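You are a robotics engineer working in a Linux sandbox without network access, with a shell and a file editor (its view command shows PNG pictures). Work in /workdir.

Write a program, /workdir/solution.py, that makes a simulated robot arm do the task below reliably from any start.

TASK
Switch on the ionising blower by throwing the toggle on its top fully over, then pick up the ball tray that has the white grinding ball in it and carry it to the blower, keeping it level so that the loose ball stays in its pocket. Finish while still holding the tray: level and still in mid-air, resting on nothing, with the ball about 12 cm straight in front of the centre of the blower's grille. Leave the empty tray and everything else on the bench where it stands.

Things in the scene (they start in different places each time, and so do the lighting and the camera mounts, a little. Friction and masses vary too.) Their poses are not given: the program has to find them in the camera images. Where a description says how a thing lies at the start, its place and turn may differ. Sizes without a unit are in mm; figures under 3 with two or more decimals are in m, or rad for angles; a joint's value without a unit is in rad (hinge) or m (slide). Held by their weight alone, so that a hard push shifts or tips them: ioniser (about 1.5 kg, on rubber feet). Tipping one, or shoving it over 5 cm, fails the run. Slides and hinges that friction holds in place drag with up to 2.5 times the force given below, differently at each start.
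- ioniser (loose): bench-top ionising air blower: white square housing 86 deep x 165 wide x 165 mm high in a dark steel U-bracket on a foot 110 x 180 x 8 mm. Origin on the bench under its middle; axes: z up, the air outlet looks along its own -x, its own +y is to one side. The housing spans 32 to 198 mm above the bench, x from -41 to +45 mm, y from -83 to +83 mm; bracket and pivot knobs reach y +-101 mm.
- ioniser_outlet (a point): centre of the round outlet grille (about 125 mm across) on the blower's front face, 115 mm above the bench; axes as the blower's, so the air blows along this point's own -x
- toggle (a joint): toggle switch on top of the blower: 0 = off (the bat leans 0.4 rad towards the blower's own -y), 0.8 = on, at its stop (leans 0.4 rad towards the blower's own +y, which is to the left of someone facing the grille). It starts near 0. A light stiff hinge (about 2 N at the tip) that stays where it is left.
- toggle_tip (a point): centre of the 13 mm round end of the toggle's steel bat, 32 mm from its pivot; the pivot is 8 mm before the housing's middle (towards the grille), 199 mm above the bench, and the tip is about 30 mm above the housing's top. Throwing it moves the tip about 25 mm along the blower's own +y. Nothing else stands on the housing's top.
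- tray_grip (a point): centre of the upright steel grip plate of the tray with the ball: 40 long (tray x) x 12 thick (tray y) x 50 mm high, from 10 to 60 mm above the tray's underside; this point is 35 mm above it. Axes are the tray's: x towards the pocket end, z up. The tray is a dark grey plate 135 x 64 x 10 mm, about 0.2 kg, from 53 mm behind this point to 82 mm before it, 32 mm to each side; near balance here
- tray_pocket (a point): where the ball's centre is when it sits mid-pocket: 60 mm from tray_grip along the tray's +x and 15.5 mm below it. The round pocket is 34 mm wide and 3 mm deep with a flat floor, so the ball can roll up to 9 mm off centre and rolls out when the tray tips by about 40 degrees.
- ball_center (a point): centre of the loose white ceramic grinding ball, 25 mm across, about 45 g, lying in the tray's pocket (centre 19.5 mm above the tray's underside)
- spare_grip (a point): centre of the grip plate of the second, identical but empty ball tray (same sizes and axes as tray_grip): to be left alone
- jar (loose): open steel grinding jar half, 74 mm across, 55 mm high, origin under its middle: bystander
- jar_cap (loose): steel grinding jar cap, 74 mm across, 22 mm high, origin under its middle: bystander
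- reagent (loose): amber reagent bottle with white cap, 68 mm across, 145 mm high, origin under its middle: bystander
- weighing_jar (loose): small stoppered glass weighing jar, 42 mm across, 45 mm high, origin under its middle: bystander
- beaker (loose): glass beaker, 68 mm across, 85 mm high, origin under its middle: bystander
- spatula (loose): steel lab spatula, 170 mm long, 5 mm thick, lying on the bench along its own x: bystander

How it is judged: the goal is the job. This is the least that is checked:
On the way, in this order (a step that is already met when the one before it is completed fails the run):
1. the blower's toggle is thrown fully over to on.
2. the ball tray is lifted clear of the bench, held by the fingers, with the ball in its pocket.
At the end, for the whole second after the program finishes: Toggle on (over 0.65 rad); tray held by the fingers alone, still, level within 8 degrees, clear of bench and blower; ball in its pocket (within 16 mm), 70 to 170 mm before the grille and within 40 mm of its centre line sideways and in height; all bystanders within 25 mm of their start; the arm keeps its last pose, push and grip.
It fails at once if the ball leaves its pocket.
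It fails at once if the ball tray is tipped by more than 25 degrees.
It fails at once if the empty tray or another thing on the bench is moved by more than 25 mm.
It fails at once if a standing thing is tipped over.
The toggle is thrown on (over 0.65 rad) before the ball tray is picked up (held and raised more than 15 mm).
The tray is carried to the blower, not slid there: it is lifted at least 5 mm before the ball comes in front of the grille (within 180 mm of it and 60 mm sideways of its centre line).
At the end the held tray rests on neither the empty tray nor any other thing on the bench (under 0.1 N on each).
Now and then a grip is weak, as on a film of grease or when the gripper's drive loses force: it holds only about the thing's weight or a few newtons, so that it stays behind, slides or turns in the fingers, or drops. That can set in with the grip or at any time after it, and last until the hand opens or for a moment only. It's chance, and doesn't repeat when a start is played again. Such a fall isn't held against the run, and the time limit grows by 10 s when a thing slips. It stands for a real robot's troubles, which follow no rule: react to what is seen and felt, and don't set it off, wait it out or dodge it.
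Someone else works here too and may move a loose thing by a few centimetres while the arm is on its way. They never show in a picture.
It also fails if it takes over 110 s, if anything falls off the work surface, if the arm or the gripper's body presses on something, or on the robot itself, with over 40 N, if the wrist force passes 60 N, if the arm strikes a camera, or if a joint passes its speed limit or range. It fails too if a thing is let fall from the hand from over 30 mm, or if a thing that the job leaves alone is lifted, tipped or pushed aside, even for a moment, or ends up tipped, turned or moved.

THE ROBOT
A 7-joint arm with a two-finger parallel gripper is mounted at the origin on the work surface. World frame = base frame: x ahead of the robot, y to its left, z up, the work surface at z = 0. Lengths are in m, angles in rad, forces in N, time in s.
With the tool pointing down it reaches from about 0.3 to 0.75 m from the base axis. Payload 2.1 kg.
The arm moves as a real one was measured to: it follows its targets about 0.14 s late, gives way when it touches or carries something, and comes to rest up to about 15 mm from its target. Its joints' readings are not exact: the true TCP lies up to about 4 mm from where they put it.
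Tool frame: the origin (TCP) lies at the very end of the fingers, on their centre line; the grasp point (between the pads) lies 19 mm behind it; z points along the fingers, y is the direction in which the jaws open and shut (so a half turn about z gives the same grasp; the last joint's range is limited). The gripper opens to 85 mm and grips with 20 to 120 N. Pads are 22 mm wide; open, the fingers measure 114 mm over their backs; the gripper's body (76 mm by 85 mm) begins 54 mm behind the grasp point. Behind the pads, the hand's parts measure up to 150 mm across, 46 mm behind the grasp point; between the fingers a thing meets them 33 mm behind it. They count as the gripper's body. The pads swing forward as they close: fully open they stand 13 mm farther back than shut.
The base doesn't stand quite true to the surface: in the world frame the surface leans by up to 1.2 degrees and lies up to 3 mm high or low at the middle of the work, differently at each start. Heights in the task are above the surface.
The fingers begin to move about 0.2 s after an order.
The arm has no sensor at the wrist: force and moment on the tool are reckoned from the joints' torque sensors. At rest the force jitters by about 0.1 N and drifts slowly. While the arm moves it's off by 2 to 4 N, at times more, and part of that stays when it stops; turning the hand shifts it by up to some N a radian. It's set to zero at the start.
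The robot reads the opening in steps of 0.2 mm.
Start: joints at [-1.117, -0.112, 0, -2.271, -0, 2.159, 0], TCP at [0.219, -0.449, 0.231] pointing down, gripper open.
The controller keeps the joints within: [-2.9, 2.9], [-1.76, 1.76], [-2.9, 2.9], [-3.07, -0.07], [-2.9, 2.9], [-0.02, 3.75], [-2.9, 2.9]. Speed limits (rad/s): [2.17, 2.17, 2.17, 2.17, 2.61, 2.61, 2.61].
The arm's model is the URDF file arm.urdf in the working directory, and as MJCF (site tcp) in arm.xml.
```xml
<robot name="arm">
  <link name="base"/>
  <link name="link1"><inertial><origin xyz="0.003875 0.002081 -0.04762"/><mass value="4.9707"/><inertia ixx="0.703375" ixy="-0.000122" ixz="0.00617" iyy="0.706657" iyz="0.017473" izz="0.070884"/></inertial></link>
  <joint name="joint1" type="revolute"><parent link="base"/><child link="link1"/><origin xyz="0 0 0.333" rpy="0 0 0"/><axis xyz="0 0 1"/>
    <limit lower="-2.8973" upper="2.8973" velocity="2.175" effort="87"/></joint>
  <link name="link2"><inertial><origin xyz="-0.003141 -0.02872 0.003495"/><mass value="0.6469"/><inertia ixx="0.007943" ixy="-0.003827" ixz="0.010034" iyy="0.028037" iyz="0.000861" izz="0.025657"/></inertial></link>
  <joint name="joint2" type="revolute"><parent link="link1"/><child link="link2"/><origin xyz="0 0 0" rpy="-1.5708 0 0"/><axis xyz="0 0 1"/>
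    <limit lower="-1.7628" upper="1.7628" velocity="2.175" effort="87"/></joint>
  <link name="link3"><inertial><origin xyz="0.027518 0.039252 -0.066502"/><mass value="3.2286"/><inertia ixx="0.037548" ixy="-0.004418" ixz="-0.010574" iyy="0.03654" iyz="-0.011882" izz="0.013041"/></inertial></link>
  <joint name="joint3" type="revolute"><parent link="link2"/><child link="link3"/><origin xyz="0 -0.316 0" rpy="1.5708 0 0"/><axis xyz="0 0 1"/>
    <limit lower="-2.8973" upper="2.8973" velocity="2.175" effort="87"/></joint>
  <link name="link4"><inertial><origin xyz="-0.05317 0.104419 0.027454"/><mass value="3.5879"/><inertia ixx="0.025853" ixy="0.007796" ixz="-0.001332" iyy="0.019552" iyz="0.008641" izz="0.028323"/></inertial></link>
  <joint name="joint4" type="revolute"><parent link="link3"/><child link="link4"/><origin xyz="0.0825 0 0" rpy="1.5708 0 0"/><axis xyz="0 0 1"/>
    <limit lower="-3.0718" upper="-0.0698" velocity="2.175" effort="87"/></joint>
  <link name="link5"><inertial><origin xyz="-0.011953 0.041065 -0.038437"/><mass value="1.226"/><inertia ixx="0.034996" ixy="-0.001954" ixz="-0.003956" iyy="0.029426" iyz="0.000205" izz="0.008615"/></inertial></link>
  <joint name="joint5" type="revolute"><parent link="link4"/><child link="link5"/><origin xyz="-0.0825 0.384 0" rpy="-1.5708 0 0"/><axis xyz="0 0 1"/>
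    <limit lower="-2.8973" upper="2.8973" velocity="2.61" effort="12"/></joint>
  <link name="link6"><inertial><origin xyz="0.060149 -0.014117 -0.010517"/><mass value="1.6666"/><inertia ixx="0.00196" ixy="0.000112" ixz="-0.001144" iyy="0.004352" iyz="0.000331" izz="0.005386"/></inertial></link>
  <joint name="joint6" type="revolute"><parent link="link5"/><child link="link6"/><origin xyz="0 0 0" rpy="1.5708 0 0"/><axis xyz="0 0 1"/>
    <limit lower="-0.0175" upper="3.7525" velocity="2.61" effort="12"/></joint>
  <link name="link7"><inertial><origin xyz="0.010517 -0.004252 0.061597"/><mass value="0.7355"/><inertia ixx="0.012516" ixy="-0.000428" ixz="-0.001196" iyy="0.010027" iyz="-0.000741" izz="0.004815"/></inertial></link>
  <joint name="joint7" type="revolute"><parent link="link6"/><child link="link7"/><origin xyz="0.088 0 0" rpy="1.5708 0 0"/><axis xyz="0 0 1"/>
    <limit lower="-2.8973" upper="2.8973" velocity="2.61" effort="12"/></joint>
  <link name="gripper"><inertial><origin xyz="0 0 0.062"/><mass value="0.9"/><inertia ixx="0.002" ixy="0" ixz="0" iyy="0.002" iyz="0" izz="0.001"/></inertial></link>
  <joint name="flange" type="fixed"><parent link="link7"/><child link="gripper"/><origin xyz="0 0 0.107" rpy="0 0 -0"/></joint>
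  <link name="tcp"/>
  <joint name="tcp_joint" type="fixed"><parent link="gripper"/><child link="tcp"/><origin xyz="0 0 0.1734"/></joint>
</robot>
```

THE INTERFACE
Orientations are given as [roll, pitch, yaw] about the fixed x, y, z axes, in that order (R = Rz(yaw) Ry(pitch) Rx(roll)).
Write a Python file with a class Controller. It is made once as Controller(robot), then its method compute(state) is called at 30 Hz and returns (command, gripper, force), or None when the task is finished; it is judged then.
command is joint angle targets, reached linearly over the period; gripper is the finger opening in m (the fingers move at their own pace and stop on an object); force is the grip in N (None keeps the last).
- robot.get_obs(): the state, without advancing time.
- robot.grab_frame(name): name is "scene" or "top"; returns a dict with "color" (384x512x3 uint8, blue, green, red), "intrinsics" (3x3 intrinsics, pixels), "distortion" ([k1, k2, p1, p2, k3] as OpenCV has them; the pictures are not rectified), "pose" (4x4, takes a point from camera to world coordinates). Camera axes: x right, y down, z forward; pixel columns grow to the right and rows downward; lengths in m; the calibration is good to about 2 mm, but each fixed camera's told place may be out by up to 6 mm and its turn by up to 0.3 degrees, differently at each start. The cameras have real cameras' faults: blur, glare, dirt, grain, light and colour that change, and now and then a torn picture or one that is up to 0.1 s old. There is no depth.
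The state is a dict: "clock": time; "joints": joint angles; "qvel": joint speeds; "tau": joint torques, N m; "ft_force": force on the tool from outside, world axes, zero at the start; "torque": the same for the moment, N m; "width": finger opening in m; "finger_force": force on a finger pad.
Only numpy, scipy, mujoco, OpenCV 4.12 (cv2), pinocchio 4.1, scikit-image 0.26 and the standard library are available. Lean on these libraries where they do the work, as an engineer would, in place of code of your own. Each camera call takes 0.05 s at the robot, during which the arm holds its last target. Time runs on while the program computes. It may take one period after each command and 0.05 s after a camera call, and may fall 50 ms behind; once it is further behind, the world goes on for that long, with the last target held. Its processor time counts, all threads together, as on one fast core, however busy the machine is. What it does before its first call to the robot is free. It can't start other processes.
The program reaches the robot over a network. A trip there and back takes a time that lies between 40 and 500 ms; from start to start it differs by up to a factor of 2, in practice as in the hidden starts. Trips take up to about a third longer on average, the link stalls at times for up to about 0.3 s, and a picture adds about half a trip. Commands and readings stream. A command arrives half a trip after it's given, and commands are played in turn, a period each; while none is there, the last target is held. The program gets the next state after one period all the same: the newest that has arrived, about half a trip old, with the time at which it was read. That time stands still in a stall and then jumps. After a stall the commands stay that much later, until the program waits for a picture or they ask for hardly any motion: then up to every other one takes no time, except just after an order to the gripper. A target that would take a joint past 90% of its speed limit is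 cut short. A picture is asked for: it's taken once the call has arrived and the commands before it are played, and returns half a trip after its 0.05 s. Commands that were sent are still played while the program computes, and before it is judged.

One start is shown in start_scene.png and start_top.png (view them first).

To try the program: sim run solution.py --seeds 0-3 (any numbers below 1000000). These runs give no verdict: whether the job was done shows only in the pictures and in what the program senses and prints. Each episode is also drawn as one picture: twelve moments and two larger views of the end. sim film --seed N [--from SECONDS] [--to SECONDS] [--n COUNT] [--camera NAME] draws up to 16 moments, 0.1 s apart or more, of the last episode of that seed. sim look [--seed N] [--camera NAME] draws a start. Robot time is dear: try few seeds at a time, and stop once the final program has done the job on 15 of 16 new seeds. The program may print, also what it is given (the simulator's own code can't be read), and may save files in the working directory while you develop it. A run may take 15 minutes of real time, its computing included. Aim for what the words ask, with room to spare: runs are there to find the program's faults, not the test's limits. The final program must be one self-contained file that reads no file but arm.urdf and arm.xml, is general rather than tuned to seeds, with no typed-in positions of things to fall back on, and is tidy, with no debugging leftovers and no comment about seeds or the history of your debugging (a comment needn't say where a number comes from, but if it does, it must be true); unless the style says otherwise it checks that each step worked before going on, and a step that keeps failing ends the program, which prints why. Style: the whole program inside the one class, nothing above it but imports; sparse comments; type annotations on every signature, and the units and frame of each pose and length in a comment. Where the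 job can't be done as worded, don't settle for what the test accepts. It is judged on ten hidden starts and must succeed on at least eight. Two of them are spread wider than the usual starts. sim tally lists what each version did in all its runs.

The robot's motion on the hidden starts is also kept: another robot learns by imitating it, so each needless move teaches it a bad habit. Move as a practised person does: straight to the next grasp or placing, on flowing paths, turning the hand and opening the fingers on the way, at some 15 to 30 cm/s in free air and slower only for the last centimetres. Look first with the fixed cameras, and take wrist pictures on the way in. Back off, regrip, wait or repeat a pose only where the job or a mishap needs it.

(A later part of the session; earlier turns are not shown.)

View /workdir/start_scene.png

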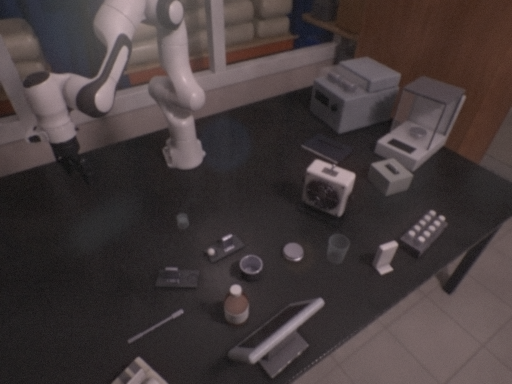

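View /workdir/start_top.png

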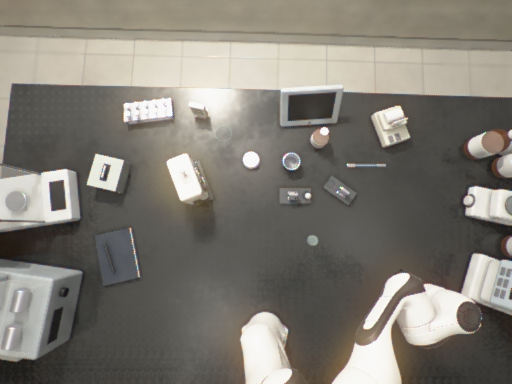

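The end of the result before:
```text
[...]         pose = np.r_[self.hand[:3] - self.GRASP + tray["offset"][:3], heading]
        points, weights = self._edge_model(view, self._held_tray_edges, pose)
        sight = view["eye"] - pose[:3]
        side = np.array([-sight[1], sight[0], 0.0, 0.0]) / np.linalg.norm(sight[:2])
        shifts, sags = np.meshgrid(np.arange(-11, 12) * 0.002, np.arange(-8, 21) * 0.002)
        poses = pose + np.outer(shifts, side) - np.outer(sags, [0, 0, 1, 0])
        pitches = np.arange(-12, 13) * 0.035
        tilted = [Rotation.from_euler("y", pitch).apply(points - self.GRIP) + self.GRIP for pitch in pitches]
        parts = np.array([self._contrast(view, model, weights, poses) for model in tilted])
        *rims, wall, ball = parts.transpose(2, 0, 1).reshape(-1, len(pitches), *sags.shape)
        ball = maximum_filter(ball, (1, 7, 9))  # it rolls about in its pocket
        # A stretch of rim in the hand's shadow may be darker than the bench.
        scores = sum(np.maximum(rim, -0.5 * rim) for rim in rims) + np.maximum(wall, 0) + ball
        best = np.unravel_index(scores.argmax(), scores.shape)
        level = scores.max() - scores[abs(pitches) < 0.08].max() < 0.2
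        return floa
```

```bash
cd /workdir; cat dev/ends.py; for s in 412 413; do sim film --seed $s --from 0 --to 0.1 --n 1 --camera scene; sim film --seed $s --from 0 --to 19 --n 4 --camera scene; done; ls -t pics | head
```

```text
import cv2,glob,sys,numpy as np
T=[]
for s in sys.argv[1:]:
    im=cv2.imread(sorted(glob.glob(f'pics/film_*_{s}.png'),key=lambda f:int(f.split('_')[1]))[-1])
    a=cv2.resize(im[675:,600:][120:310,250:440],(570,570),interpolation=cv2.INTER_CUBIC); cv2.putText(a,s,(5,25),0,.9,(0,255,255),2); T.append(a)
T+=[0*T[0]]*(-len(T)%3); cv2.imwrite('pics/z.png',np.vstack([np.hstack(T[i:i+3]) for i in range(0,len(T),3)]))
picture: /workdir/pics/part_6_412.png
picture: /workdir/pics/part_7_412.png
picture: /workdir/pics/part_8_413.png
picture: /workdir/pics/part_9_413.png
part_9_413.png
part_8_413.png
part_7_412.png
part_6_412.png
z.png
film_112_415.png
film_112_414.png
film_112_413.png
film_112_412.png
film_112_411.png
```

```bash
cd /workdir; python -c "
import cv2,numpy as np
for f in ['part_6_412','part_7_412','part_8_413','part_9_413']: print(cv2.imread(f'pics/{f}.png').shape)
R=[]
for f in ['part_7_412','part_9_413']:
    im=cv2.imread(f'pics/{f}.png'); R.append(im)
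cv2.imwrite('pics/z2.png',np.vstack(R))"
```

View /workdir/pics/z2.png

```text
(450, 1200, 3)
(900, 1200, 3)
(450, 1200, 3)
(900, 1200, 3)
```

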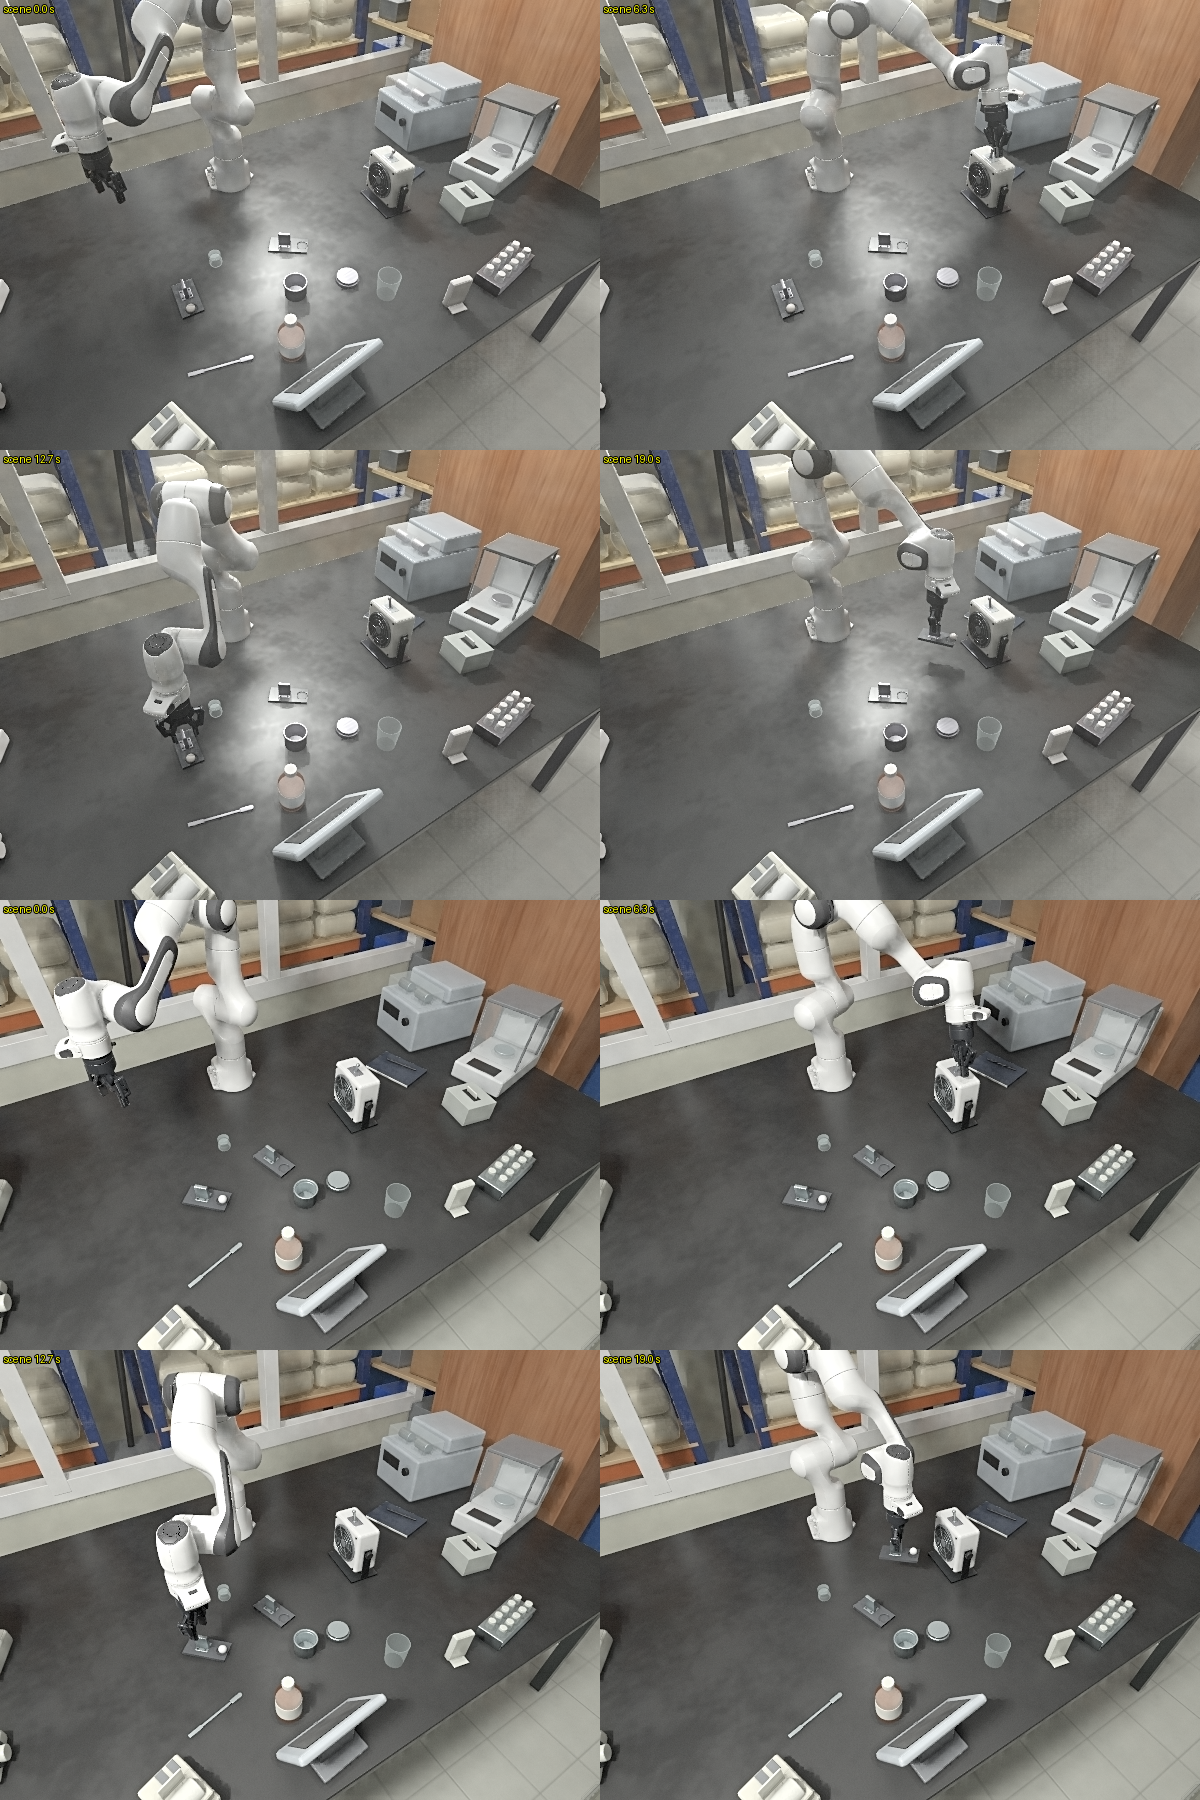

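```bash
cd /workdir; python -c "
import cv2,numpy as np
R=[]
for f,(x,y) in [('part_7_412',(390,158)),('part_9_413',(357,170))]:
    im=cv2.imread(f'pics/{f}.png')
    R.append(np.hstack([cv2.resize(im[oy+y-25:oy+y+25,ox+x-30:ox+x+30],None,fx=9,fy=9,interpolation=cv2.INTER_CUBIC) for ox,oy in [(0,0),(600,450)]]))
cv2.imwrite('pics/z2.png',np.vstack(R))"
```

View /workdir/pics/z2.png

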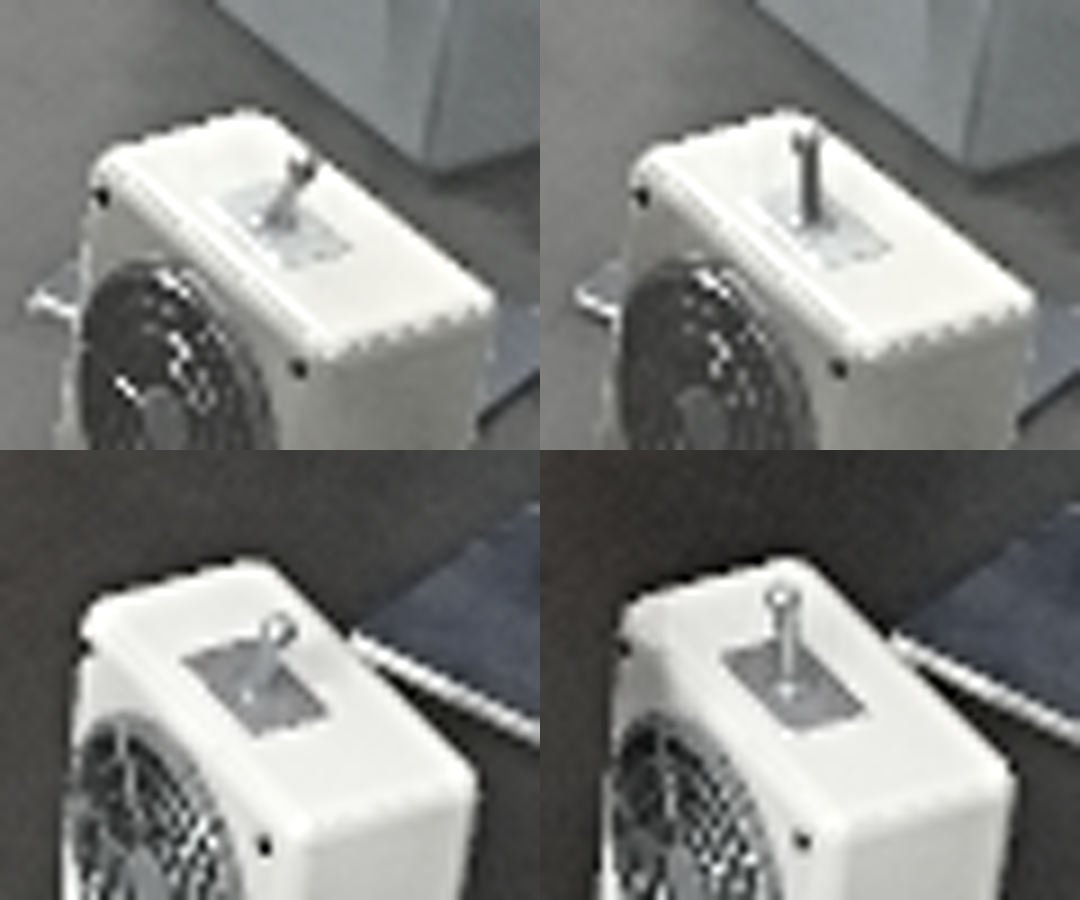

